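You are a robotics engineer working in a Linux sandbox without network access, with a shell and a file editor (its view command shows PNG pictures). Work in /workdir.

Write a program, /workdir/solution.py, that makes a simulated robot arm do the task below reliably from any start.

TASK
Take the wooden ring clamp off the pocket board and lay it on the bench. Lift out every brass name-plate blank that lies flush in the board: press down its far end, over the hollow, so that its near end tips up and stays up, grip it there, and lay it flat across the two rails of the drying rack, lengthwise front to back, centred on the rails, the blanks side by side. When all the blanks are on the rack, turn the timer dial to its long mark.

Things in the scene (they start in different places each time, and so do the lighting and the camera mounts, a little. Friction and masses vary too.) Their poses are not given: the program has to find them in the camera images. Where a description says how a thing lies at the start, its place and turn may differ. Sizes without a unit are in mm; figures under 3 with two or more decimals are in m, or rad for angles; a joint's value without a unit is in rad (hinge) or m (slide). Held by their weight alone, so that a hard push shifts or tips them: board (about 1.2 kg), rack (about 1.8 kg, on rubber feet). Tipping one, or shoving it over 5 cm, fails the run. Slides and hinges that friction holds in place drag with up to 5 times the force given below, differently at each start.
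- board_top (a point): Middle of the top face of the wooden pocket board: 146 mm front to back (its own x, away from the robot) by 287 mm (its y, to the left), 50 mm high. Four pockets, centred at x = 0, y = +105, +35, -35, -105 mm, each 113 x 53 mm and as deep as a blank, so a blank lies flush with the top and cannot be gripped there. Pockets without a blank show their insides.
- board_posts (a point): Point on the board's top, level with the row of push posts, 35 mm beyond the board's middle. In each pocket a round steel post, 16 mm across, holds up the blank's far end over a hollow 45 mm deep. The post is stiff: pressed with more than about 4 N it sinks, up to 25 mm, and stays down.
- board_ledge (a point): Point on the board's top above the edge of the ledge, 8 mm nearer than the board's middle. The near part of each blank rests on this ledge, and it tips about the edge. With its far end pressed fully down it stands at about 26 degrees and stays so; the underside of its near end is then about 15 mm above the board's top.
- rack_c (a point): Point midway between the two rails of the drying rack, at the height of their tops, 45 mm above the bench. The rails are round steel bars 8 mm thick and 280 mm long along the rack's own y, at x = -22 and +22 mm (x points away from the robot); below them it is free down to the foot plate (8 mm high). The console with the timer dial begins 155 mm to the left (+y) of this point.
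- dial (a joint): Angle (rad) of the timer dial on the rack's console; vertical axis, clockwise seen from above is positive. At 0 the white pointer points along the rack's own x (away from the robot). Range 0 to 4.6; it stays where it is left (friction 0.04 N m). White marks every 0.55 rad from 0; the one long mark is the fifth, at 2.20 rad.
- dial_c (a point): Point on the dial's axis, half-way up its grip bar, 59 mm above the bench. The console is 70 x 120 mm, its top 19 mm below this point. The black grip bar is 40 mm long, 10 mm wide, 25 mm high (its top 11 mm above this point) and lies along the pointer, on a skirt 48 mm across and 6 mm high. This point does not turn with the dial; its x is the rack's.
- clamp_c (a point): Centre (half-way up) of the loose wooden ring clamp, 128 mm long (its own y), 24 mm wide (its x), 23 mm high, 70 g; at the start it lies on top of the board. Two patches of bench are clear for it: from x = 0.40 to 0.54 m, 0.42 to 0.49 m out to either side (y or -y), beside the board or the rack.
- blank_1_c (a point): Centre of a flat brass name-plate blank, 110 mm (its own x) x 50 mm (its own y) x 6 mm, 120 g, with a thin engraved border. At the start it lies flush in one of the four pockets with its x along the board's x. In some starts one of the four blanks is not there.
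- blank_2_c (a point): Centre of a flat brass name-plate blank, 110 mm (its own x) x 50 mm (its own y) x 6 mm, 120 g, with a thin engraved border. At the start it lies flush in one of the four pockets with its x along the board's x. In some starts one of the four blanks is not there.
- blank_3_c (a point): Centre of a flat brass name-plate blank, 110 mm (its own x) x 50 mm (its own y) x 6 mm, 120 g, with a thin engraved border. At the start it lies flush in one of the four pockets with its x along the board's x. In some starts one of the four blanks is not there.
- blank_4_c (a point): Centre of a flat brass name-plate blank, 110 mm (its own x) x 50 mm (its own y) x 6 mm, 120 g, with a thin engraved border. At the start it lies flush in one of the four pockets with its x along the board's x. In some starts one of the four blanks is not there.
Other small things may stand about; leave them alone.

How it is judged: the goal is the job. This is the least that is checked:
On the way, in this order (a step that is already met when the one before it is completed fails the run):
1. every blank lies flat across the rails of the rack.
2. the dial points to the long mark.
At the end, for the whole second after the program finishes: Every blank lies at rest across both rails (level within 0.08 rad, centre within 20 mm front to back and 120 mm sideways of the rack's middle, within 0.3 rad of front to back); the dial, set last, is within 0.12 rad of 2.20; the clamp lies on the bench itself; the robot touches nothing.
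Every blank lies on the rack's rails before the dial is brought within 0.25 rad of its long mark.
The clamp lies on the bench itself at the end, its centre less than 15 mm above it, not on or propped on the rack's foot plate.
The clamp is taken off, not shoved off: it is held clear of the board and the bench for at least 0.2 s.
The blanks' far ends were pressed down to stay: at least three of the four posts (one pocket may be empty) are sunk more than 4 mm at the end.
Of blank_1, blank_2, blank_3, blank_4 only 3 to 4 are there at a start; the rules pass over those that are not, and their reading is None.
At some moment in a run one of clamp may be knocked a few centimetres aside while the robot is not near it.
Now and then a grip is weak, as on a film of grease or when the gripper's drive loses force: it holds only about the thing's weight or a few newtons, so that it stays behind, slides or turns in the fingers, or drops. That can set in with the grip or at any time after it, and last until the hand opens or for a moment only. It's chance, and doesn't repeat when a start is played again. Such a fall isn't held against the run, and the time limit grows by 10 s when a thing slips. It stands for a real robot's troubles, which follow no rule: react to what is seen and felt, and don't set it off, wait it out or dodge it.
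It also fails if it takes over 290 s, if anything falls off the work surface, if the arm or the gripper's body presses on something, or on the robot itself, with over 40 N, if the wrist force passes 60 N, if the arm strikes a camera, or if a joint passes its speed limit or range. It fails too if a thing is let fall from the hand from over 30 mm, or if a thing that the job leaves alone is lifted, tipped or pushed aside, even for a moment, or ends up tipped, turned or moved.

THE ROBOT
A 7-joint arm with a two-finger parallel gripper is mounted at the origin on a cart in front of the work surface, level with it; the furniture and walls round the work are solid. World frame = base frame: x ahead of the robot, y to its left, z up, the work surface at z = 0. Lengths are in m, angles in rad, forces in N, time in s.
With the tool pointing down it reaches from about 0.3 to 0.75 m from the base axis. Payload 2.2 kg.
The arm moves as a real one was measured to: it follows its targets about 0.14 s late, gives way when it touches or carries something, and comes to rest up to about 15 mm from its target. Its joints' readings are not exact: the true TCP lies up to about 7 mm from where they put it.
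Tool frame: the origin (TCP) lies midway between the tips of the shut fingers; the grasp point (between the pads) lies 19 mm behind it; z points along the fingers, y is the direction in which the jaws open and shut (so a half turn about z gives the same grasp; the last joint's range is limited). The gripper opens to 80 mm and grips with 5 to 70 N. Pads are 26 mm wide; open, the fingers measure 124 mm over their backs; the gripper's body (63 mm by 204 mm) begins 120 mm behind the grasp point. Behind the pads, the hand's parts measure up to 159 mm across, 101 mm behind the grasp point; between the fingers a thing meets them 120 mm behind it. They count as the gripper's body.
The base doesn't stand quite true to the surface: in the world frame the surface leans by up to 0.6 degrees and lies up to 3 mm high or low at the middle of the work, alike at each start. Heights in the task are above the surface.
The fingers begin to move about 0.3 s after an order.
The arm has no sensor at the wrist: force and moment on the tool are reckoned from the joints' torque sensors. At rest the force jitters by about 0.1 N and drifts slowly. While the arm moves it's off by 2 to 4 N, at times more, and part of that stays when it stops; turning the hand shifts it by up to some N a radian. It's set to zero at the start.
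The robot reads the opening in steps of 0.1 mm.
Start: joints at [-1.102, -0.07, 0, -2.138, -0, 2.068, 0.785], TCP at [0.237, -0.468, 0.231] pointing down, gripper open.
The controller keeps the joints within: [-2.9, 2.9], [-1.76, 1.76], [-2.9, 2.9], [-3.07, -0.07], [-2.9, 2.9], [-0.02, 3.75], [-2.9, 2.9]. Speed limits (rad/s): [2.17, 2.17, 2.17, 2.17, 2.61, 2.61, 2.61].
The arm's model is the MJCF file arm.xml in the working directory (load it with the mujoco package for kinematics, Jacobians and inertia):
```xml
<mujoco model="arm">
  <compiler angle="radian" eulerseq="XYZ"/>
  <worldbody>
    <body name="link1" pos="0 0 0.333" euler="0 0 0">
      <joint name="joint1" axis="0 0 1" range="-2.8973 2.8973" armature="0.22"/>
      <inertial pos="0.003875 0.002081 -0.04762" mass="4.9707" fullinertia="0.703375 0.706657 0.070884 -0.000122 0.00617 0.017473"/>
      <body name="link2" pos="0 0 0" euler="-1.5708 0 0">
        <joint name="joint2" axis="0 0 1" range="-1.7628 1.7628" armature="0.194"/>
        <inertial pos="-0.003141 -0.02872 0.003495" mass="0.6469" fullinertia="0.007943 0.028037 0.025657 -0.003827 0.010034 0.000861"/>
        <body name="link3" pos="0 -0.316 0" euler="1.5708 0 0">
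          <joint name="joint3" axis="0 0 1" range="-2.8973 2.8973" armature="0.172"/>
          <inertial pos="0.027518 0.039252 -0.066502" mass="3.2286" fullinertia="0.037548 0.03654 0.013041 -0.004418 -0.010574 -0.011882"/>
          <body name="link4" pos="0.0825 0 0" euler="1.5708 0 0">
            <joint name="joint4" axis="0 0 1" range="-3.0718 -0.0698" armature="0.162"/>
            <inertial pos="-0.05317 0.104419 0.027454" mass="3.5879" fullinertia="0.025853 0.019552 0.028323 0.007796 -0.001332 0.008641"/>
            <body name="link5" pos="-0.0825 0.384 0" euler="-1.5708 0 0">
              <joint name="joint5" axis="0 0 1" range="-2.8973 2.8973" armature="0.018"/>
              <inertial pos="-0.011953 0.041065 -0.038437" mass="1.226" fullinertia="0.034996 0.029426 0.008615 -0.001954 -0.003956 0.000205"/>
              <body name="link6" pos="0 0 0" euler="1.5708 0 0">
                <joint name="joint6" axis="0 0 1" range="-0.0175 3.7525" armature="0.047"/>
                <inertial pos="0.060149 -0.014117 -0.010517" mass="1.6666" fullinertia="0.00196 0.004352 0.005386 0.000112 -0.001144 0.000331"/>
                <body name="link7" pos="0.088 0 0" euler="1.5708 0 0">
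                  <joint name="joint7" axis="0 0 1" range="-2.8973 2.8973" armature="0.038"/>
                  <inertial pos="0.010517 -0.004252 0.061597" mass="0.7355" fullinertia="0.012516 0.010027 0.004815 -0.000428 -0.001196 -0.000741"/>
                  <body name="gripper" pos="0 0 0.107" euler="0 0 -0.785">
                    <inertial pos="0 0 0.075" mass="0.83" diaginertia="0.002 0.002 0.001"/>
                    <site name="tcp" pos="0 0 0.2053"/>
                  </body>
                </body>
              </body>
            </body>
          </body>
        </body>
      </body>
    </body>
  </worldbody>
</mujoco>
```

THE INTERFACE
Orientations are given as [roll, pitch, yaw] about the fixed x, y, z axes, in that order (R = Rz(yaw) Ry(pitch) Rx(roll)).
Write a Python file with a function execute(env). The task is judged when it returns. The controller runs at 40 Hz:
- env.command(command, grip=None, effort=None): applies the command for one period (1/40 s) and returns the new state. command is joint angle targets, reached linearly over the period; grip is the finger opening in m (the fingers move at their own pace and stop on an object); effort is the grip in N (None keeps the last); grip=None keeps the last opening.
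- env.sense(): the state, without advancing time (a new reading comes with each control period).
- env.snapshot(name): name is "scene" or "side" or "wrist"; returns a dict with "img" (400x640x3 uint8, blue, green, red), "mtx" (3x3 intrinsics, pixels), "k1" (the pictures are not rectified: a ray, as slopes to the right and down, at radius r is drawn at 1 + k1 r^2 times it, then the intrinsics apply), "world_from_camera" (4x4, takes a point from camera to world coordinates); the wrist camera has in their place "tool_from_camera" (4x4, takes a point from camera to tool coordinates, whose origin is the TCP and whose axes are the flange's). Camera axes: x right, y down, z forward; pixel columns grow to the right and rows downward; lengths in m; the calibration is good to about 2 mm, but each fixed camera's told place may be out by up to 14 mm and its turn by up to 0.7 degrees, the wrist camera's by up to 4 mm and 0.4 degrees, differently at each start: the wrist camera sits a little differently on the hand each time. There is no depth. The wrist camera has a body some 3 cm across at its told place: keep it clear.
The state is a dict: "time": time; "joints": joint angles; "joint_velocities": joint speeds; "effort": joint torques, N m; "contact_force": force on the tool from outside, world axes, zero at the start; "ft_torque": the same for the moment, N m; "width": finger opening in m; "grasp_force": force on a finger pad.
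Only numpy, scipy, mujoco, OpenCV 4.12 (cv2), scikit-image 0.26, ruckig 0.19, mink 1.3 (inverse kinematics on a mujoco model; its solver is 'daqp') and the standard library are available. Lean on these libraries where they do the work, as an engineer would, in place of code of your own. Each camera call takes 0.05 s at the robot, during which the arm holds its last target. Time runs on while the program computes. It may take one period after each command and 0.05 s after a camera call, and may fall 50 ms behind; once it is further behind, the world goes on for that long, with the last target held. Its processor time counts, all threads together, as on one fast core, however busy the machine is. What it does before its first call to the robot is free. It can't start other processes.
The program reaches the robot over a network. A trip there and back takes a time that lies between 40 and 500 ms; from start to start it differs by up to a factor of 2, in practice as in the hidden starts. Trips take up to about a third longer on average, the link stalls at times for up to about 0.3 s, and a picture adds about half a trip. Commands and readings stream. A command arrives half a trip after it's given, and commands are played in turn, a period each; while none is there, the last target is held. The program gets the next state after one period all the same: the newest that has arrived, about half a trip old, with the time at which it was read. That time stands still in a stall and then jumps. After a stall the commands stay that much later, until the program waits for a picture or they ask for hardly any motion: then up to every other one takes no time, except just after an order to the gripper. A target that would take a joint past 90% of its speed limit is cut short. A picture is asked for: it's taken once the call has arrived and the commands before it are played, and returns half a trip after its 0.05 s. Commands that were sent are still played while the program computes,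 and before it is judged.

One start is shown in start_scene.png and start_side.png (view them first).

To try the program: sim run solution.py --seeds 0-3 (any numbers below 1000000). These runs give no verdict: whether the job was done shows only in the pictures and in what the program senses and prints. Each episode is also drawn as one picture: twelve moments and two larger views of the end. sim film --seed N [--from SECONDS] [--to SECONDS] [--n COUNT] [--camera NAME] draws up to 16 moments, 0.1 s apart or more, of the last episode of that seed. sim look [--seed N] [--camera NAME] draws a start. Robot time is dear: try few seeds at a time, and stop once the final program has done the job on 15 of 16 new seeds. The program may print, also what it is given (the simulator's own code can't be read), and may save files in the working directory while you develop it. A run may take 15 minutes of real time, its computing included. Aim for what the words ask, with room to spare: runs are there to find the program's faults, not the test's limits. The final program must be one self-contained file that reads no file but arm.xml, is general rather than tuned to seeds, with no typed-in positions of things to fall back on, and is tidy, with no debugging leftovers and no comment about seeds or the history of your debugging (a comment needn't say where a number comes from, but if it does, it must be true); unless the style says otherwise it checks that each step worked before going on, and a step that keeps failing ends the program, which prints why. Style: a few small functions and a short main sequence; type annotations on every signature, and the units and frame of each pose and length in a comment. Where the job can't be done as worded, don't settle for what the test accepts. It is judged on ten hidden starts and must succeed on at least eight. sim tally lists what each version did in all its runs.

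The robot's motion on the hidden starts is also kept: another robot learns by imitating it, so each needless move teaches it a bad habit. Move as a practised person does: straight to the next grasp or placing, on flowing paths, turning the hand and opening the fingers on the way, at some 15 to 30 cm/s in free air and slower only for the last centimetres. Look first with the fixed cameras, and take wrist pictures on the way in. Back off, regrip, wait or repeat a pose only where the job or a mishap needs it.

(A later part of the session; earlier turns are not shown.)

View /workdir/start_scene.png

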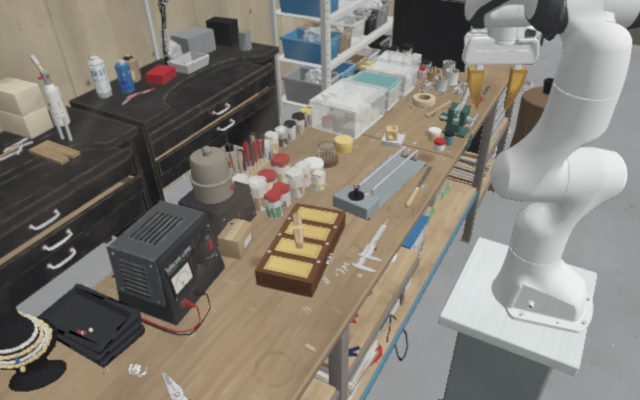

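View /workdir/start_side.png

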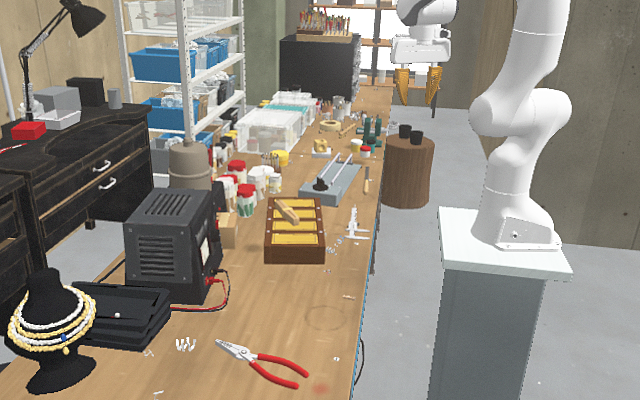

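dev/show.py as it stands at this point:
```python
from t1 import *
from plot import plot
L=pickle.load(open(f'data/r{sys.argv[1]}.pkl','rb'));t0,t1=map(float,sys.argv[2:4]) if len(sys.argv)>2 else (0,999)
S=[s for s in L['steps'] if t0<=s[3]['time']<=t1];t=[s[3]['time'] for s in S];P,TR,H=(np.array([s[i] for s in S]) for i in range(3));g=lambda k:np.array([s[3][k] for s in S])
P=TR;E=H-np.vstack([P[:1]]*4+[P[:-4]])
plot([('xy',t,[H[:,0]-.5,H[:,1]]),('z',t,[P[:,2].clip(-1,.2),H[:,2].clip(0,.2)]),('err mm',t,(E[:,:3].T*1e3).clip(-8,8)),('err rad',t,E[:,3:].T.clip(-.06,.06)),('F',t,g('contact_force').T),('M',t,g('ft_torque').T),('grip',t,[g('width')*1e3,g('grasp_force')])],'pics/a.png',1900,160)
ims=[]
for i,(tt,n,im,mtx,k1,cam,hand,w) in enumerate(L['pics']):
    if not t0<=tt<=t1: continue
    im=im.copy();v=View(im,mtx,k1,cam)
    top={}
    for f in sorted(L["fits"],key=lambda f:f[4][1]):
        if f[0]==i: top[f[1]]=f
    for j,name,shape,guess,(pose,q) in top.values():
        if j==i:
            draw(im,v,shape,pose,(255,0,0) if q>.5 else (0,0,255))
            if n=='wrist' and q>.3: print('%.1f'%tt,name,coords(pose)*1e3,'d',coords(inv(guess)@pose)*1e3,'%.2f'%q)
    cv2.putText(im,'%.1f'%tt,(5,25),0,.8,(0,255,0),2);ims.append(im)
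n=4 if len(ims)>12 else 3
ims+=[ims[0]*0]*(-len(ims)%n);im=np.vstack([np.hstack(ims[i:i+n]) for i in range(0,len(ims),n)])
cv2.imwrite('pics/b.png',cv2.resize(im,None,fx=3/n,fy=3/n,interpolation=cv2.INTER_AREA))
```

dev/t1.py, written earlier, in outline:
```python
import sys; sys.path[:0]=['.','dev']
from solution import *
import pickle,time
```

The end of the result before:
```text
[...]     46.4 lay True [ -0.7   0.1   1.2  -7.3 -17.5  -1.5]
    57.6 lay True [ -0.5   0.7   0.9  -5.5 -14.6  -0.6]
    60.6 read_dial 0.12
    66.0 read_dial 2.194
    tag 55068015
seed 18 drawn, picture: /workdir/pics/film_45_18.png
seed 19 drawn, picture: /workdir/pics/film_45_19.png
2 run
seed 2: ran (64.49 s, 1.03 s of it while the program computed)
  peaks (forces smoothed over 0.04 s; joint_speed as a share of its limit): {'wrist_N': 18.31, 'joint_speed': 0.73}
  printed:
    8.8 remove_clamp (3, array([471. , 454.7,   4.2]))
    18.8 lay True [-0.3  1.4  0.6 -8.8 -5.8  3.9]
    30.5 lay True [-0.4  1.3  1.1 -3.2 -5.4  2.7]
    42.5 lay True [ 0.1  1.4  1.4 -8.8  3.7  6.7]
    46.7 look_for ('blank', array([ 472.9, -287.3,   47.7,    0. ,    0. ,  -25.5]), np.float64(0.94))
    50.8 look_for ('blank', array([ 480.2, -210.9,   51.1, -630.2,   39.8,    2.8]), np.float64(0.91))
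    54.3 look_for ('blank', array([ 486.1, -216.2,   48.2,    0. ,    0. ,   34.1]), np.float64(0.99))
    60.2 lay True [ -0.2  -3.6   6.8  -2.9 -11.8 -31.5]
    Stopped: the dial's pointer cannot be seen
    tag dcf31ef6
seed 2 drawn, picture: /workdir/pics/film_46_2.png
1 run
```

```bash
cd /workdir; for s in 2 12 18; do cp data/r$s.pkl data/e$s.pkl; done; python dev/show.py 18 0 25; cp pics/b.png pics/c.png;  cp pics/a.png pics/d.png; python dev/show.py 2 16 65
```

View /workdir/pics/b.png

View /workdir/pics/c.png

View /workdir/pics/d.png

```text
4.8 walnut [552.7 296.5  51.2  -2.5  -1.2 -36.3] d [ 9.7 -2.5  2.5 -2.5 -1.2  0.8] 0.88
4.8 pale_wood [ 545.4  347.    62.6   -0.7    2.7 1698.2] d [ 1.  -1.   0.   0.   0.   3.7] 0.71
9.0 pale_wood [  546.4   347.3    74.2   -70.2   206.7 -1455.7] d [  -8.4   -0.3    8.1  -65.1 -493.2   -7.8] 0.89
9.0 walnut [552.1 296.3  51.6  -2.4  -1.3 -37.7] d [-0.6 -0.2  0.4 -2.4 -1.3 -1.5] 0.89
16.8 grey_paint [ 519.9 -301.8   44.6   -2.     0.4  -91.6] d [ 17.4 -12.8  -0.2  -2.    0.4   5. ] 0.73
16.8 pale_wood [ 464.8 -457.1    4.6 -119.7  109.5    2.5] d [ -0.9   4.1  -5.2 583.1  81.5  73.3] 0.90
17.4 grey_paint [ 470.8 -304.    46.4   -4.4   -1.4 -113.5] d [ 22.3 -14.9   1.6  -4.4  -1.4  -2. ] 0.40
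17.4 brass [ 443.9 -351.    93.    -2.5  -44.5 -113.3] d [  1.1  -0.1   1.8  -6.5 -47.   -5.7] 0.94
18.8 brass [ 463.  -370.2   50.3  -13.3   -7.2 -109.5] d [-0.3  1.4  0.6 -8.8 -5.8  3.9] 0.95
22.6 walnut [553.8 268.9  52.2   4.4  -6.9   1.1] d [-1.3 -0.   1.1  4.4 -6.9  4.9] 0.84
29.2 brass [ 470.8 -301.2   94.4    1.6  -33.8 -106.5] d [  -4.5    0.1   15.6    0.5 -385.9    3.5] 0.92
29.2 grey_paint [ 470.8 -303.8   45.7   -2.2   -1.8 -113.4] d [-0.   0.1 -0.6 -2.2 -1.8  0.1] 0.36
30.5 brass [ 470.5 -302.5   49.8   -5.4   -7.3 -110.7] d [-0.4  1.3  1.1 -3.2 -5.4  2.7] 0.95
34.2 walnut [553.  269.4  51.6  -3.2  -8.6   2.5] d [-0.7  0.4 -0.6 -3.2 -8.6  1.3] 0.83
41.0 brass [ 477.4 -234.3   93.8   -9.7  -41.6 -105.5] d [  0.8   0.3   1.8 -11.5 -45.2   5. ] 0.92
41.0 grey_paint [ 468.5 -319.7   45.6   -3.8   -1.2 -113.7] d [ -0.4 -16.1  -0.1  -3.8  -1.2  -0.4] 0.36
42.5 brass [ 476.5 -250.8   49.8  -12.6    2.5 -107.1] d [ 0.1  1.4  1.4 -8.8  3.7  6.7] 0.90
46.7 brass [ 473.2 -287.3   47.9  -50.6    8.1  -26. ] d [ -0.    0.6  -0.6 649.5   6.5   4.8] 0.94
46.7 grey_paint [ 469.2 -313.7   44.7   -2.1   -0.5 -114.9] d [-0.   6.1 -0.9 -2.1 -0.5 -1.1] 0.54
50.8 grey_paint [ 469.1 -314.9   44.3   -1.8   -0.  -114.7] d [-0.  -1.2 -0.4 -1.8 -0.   0.2] 0.56
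50.8 brass [ 480.2 -210.9   51.1 -630.2   39.8    2.8] d [ 0.   4.1  6.8 69.9 20.6 37.3] 0.91
54.3 grey_paint [ 469.2 -316.9   45.    -0.5   -2.  -115.6] d [ 0.4 -2.   0.7 -0.5 -2.  -0.9] 0.46
54.3 walnut [557.  266.8  51.1   0.1  -0.1  14.5] d [ 4.  -2.6 -0.4  0.1 -0.1 12. ] 0.59
54.3 brass [ 486.4 -216.2   50.5    5.2  -16.    33.1] d [ -0.   -0.   -0.    4.9 234.   -1. ] 0.99
57.7 brass [ 479.2 -311.5   88.3   32.   939.1 -103.9] d [   0.2    5.1    3.3   21.1 -112.2    6. ] 0.46
57.7 grey_paint [ 468.9 -316.9   44.7   -4.2    0.9 -114.9] d [-0.3 -0.  -0.3 -4.2  0.9  0.7] 0.47
60.2 brass [ 463.1 -380.7   47.5   -5.4   -2.1  -26.5] d [ 1.6  4.  -0.5 -1.3 -3.4 88.5] 0.73
63.0 white [  491.9  -129.9    58.7     0.6    -0.4 -1397.3] d [  1.1  -2.1   0.    0.    0.  -80.7] 0.38
63.0 grey_paint [ 471.5 -317.    44.8   -0.2   -0.7 -116.6] d [ 2.6  0.2  0.1 -0.2 -0.7 -1.7] 0.45
```

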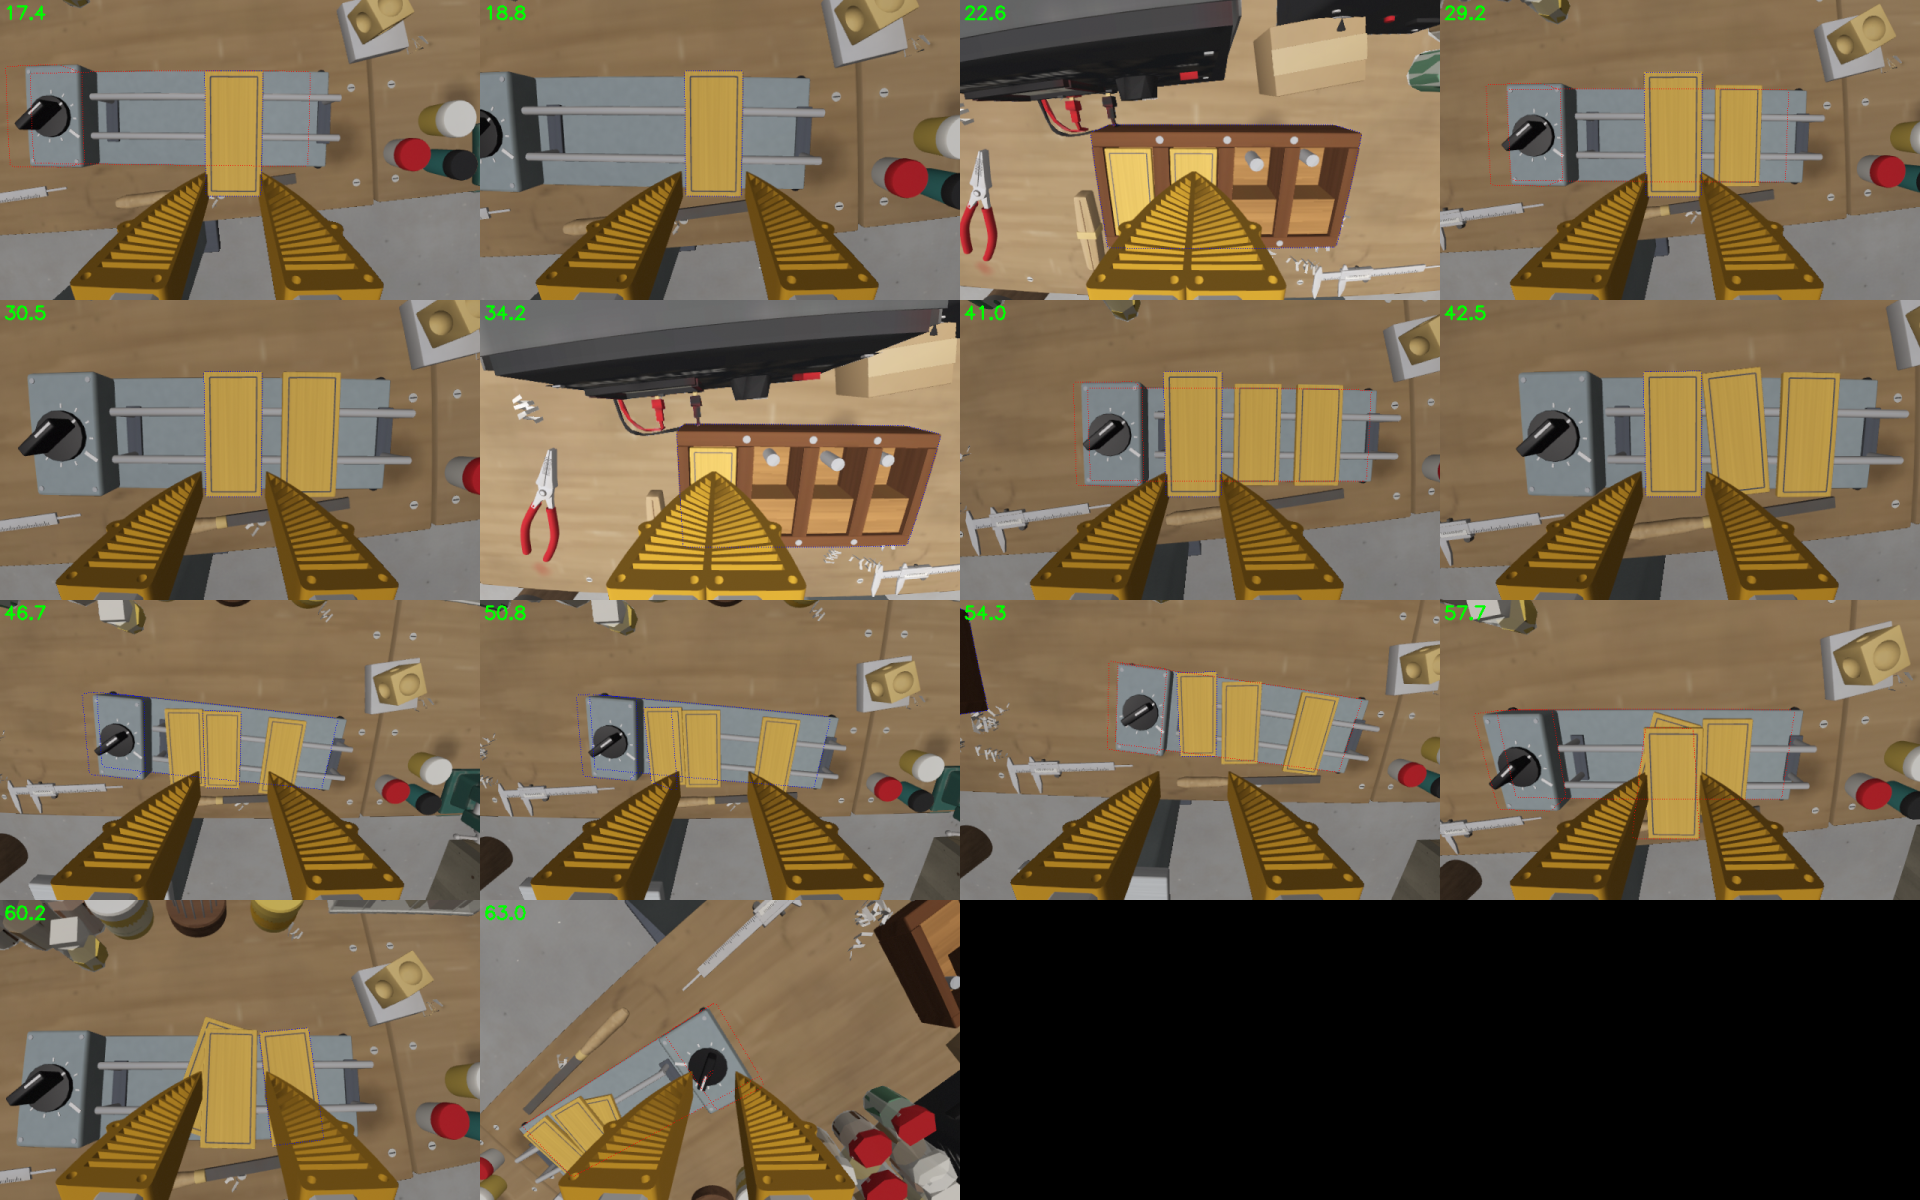

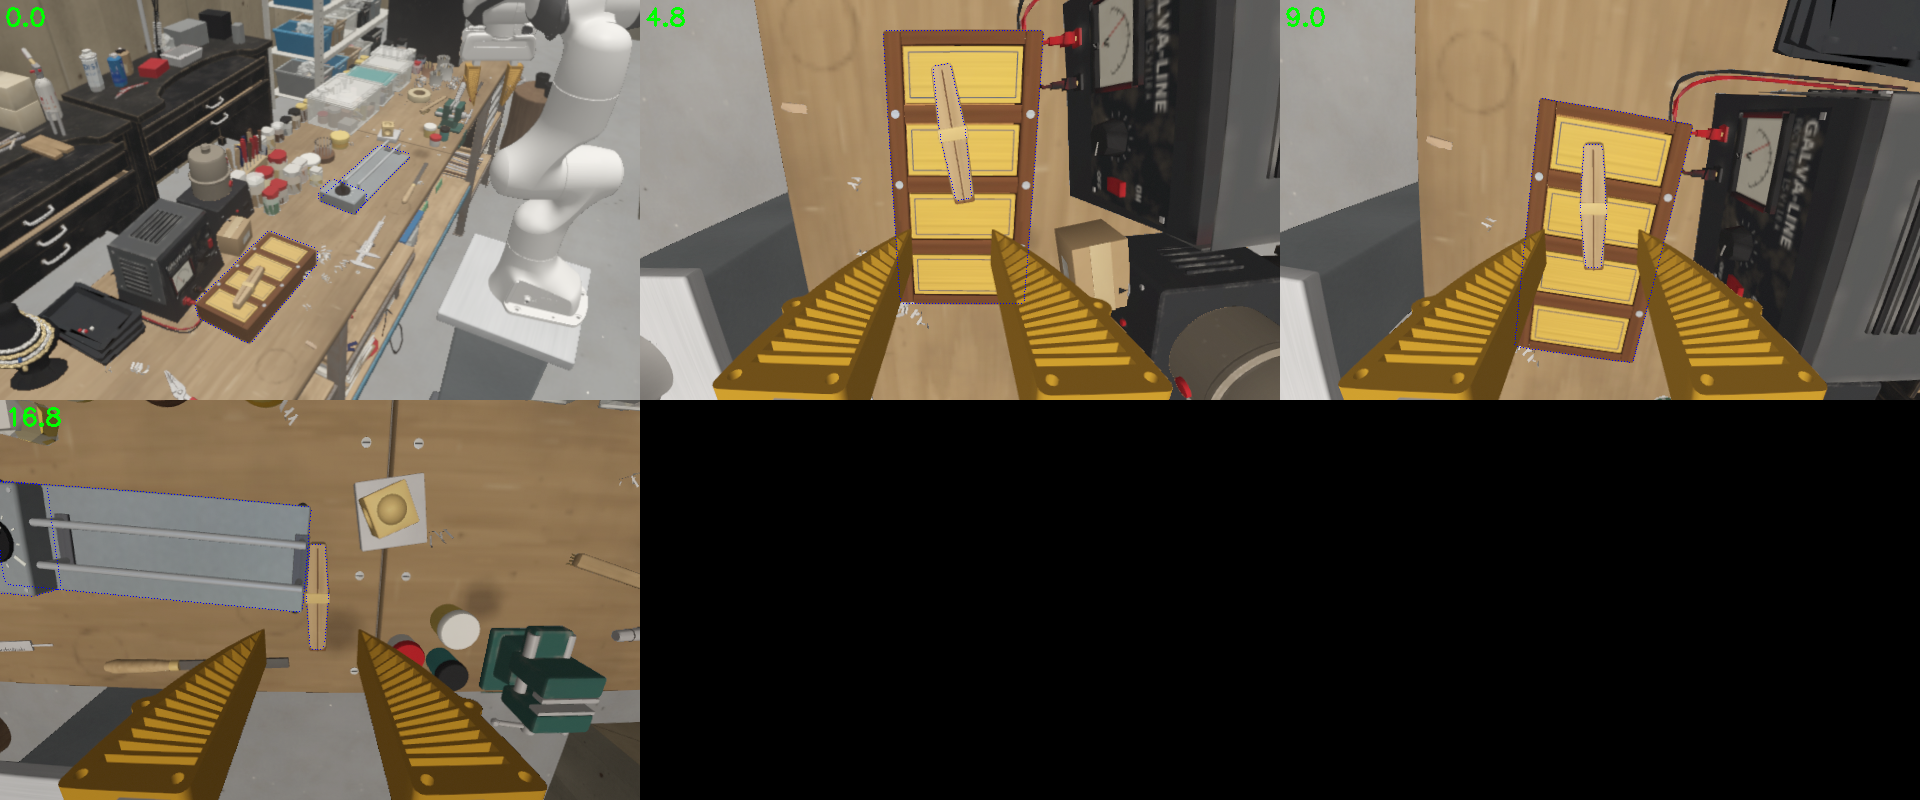

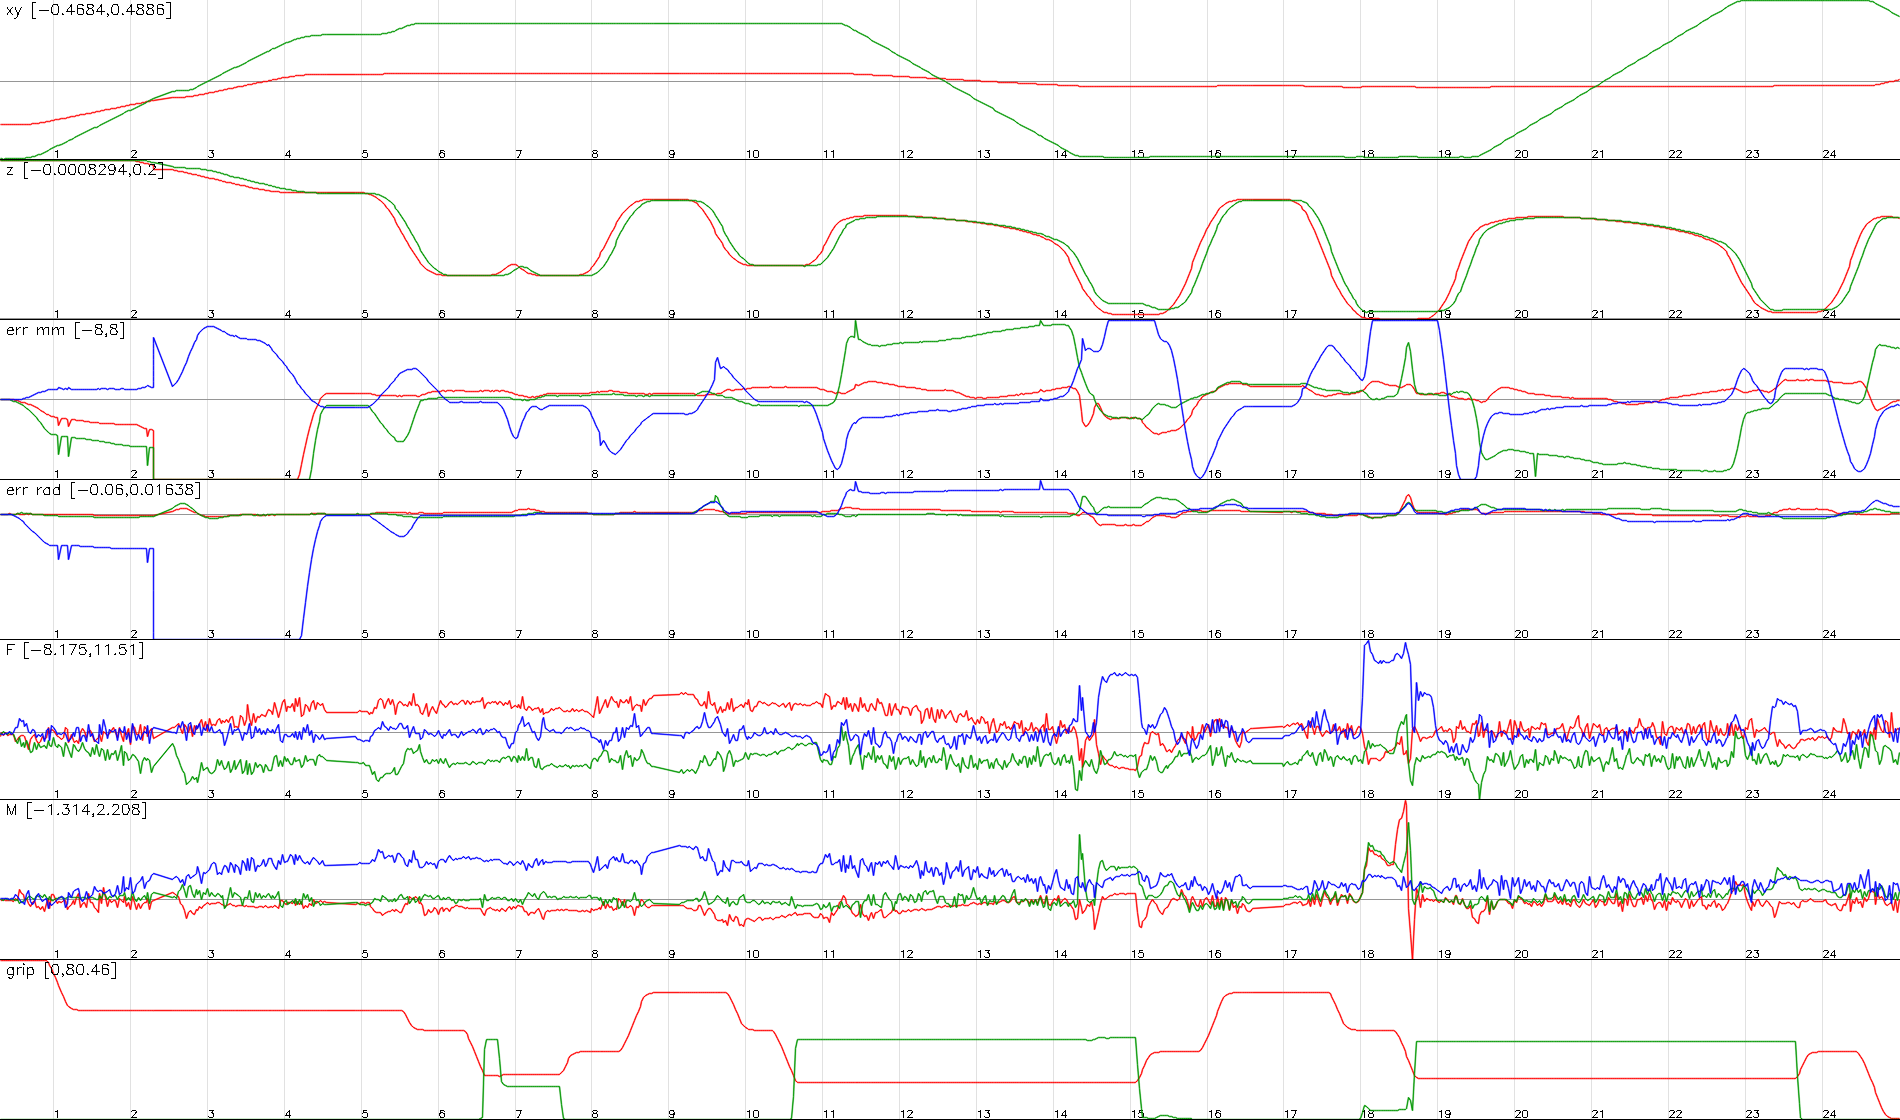

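```bash
cd /workdir; cat > dev/t7.py <<'E'
from t1 import *
o=[]
for f,i in(('e18',1),('e18',2),('e2',5),('e2',8)):
    L=pickle.load(open(f'data/{f}.pkl','rb'));tt,n,im,mtx,k1,cam,hand,w=L['pics'][i];v=View(np.float32(im),mtx,k1,cam);print(cam[:3,3]*1e3)
    o.append(np.hstack([cv2.line(np.nan_to_num(v.sample(v.project(frame(.7,.33,z),lattice((.06,.12),.0006)[::-1,::-1]))*2).clip(0,255).astype('u1'),(0,100),(400,100),(0,0,255)) for z in(.16,.175,.19,.205)]))
cv2.imwrite('pics/c.png',np.vstack(o))
for f in('e18','e12','e2','r15','r19'):
    S=pickle.load(open(f'data/{f}.pkl','rb'))['steps'];v=abs(np.array([s[3]['joint_velocities'] for s in S]))/np.array([2.17]*4+[2.61]*3);q=np.array([s[3]['joints'] for s in S])
    print(f,(v.max(0)*100).round(),S[v.max(1).argmax()][3]['time'],q.min(0)*100,q.max(0)*100)
E
python dev/t7.py; python dev/show.py 12 27 45 | grep brass
```

View /workdir/pics/c.png

View /workdir/pics/b.png

```text
[551.2 363.4 340.7]
[541.1 432.4 331.4]
[669.9 297.4 272.4]
[668.8 367.4 273.7]
e18 [29. 31.  4. 44. 88. 32. 75.] 57.525 [-110.2  -43.8   -0.7 -262.4   -9.5  206.6 -192.1] [  81.8   71.3    0.3 -150.4  102.2  297.2  164.3]
e12 [28. 41.  2. 79. 85. 54. 83.] 33.7583 [-110.2  -13.5   -0.2 -262.2  -91.1  202.8 -101.8] [  68.9   64.8    0.4 -153.9   11.9  289.3  227.4]
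e2 [30. 32.  1. 55. 72. 47. 73.] 53.55 [-110.2  -43.3   -0.3 -264.7  -88.1  206.8 -193.9] [  76.8   66.3    0.  -158.3   98.8  296.2  154.8]
r15 [29. 31.  3. 38. 17. 29. 73.] 43.4833 [-110.2  -48.6   -0.3 -263.6   -2.9  206.8 -164.6] [  71.3   61.7    0.  -166.6   24.2  287.1  118.2]
r19 [27. 32.  2. 38. 22. 27. 61.] 58.3583 [-110.2   -7.9   -0.  -255.7  -25.5  206.8 -162.3] [  80.3   67.2    0.3 -157.2   14.5  289.7  174.9]
30.3 brass [ 506.6  286.9   51.6  -26.9  911.3 -166.3] d [   1.7   -2.    -1.7   31.6 -135.4  -41.4] 0.88
33.0 brass [ 531.1  356.5   46.9  -35.2  -49.8 -110.7] d [  1.4   0.   -0.3 -34.4 -46.3 -12.1] 0.86
34.5 brass [608.5 280.9   8.5  19.7  72.7 -94.1] d [   0.3    1.5    1.9 -681.6   55.9  -46.5] 0.95
38.1 brass [ 514.6  288.5   65.5    8.1  496.  -107.9] d [ -4.   -0.2 -12.   13.  143.7  -5.5] 0.89
39.6 brass [ 525.8  289.5   47.6    1.6  -46.9 -101.2] d [  2.7   0.9   0.    2.6 -43.7  -1.6] 0.94
43.0 brass [ 527.8  356.7   94.9    6.5   46.2 -113.5] d [ -3.4   0.9   5.3   8.4  49.7 -15.7] 0.84
44.4 brass [528.3 355.7  48.5   3.  -29.9 -99.4] d [  0.6   0.    0.8   2.7 -28.6  -2.1] 0.93
```

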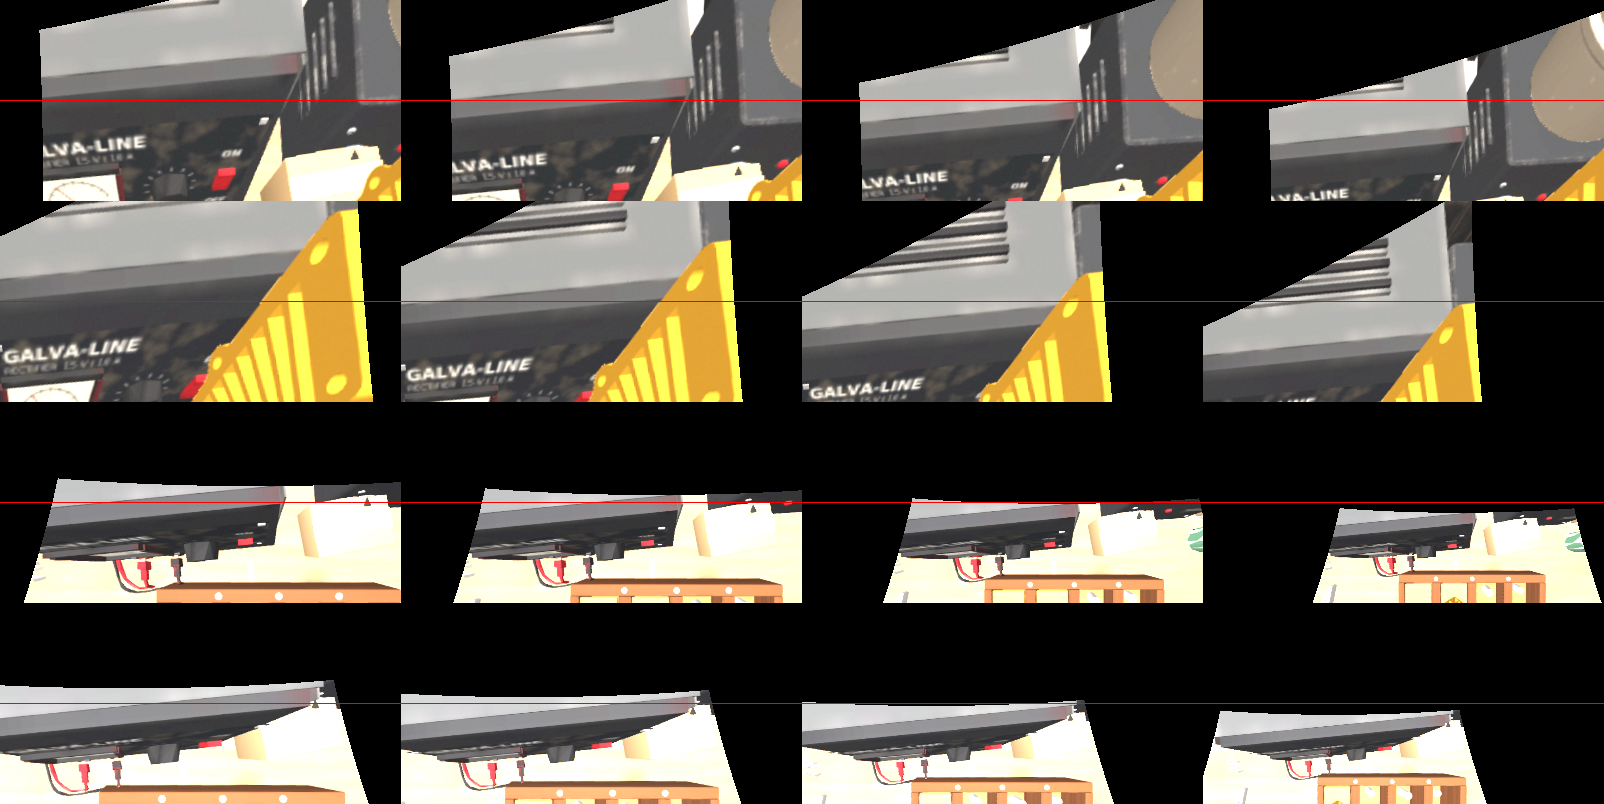

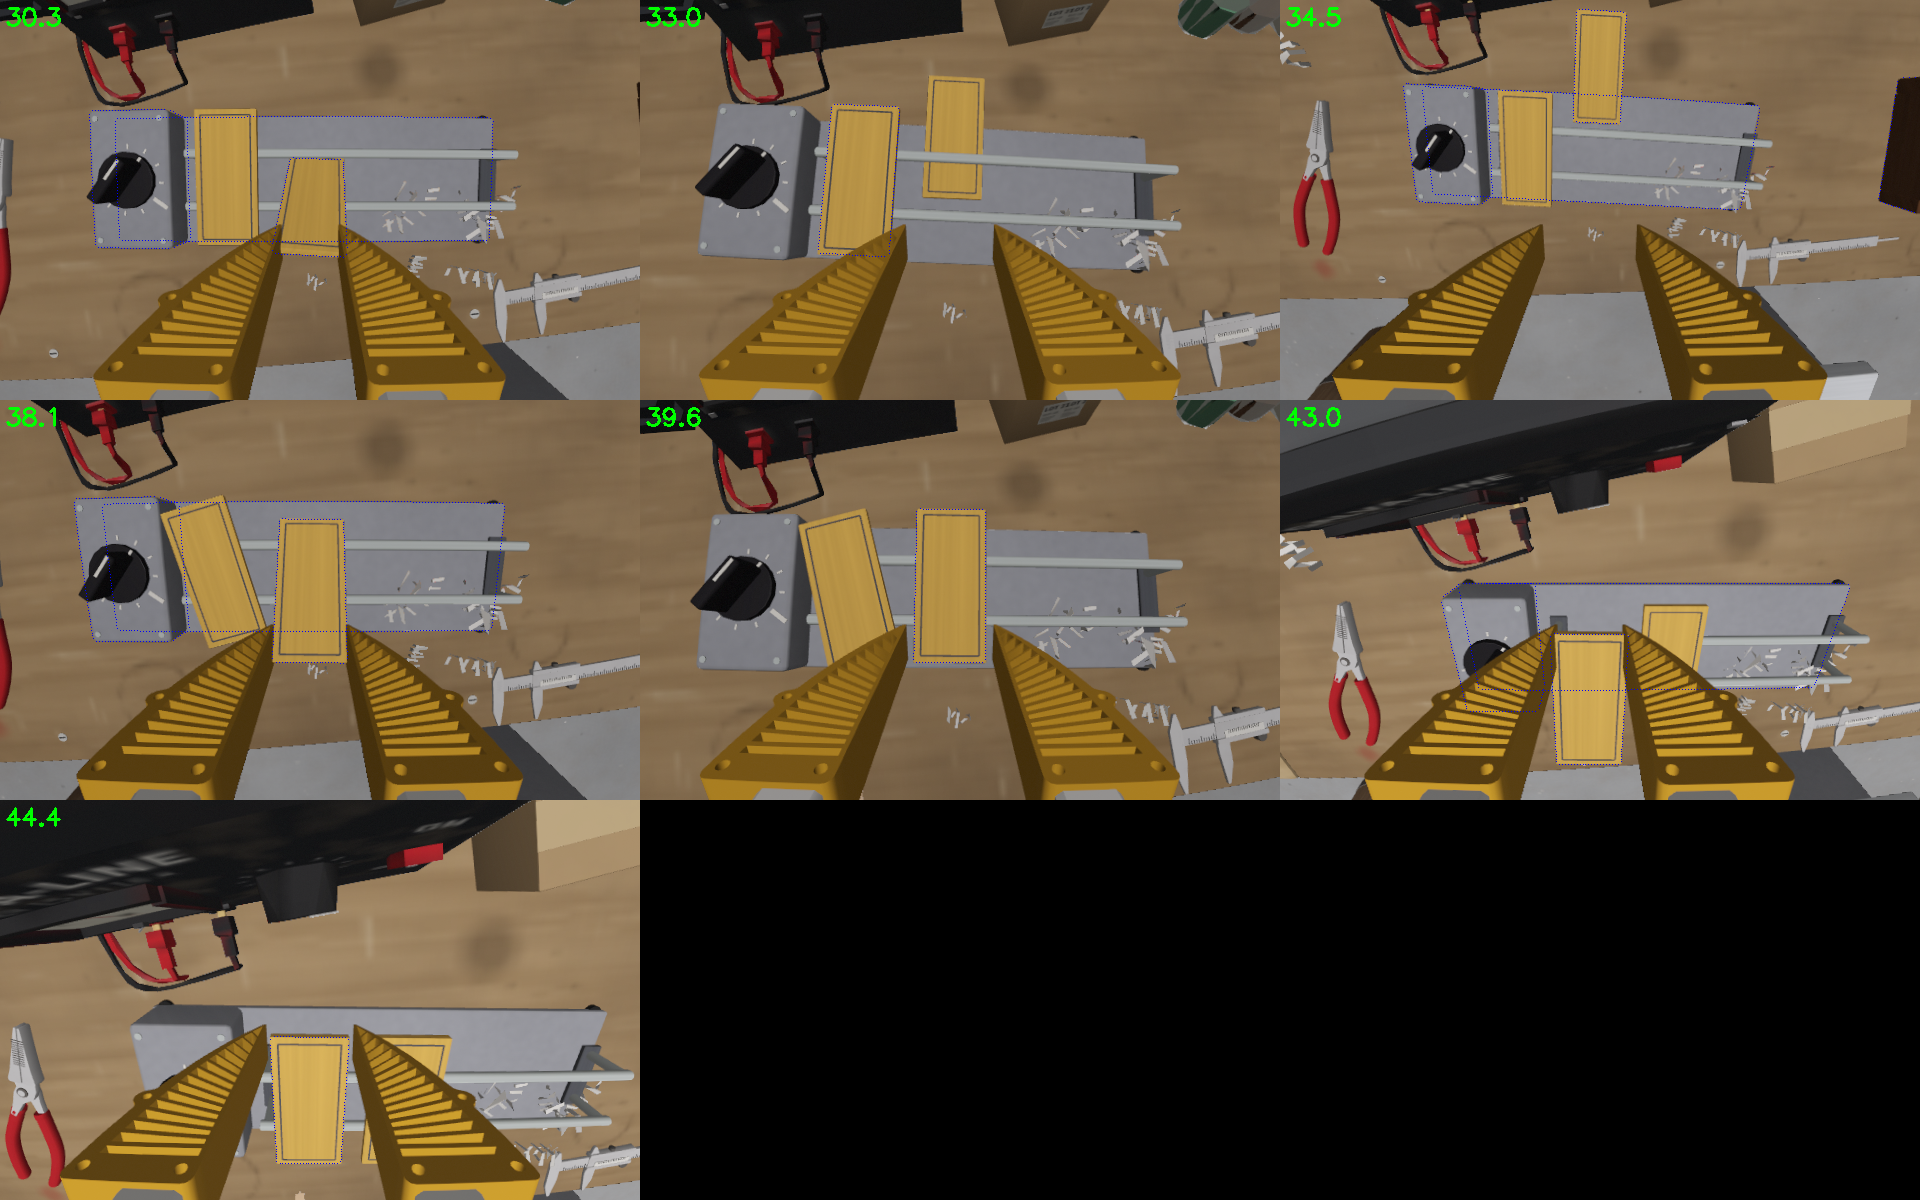

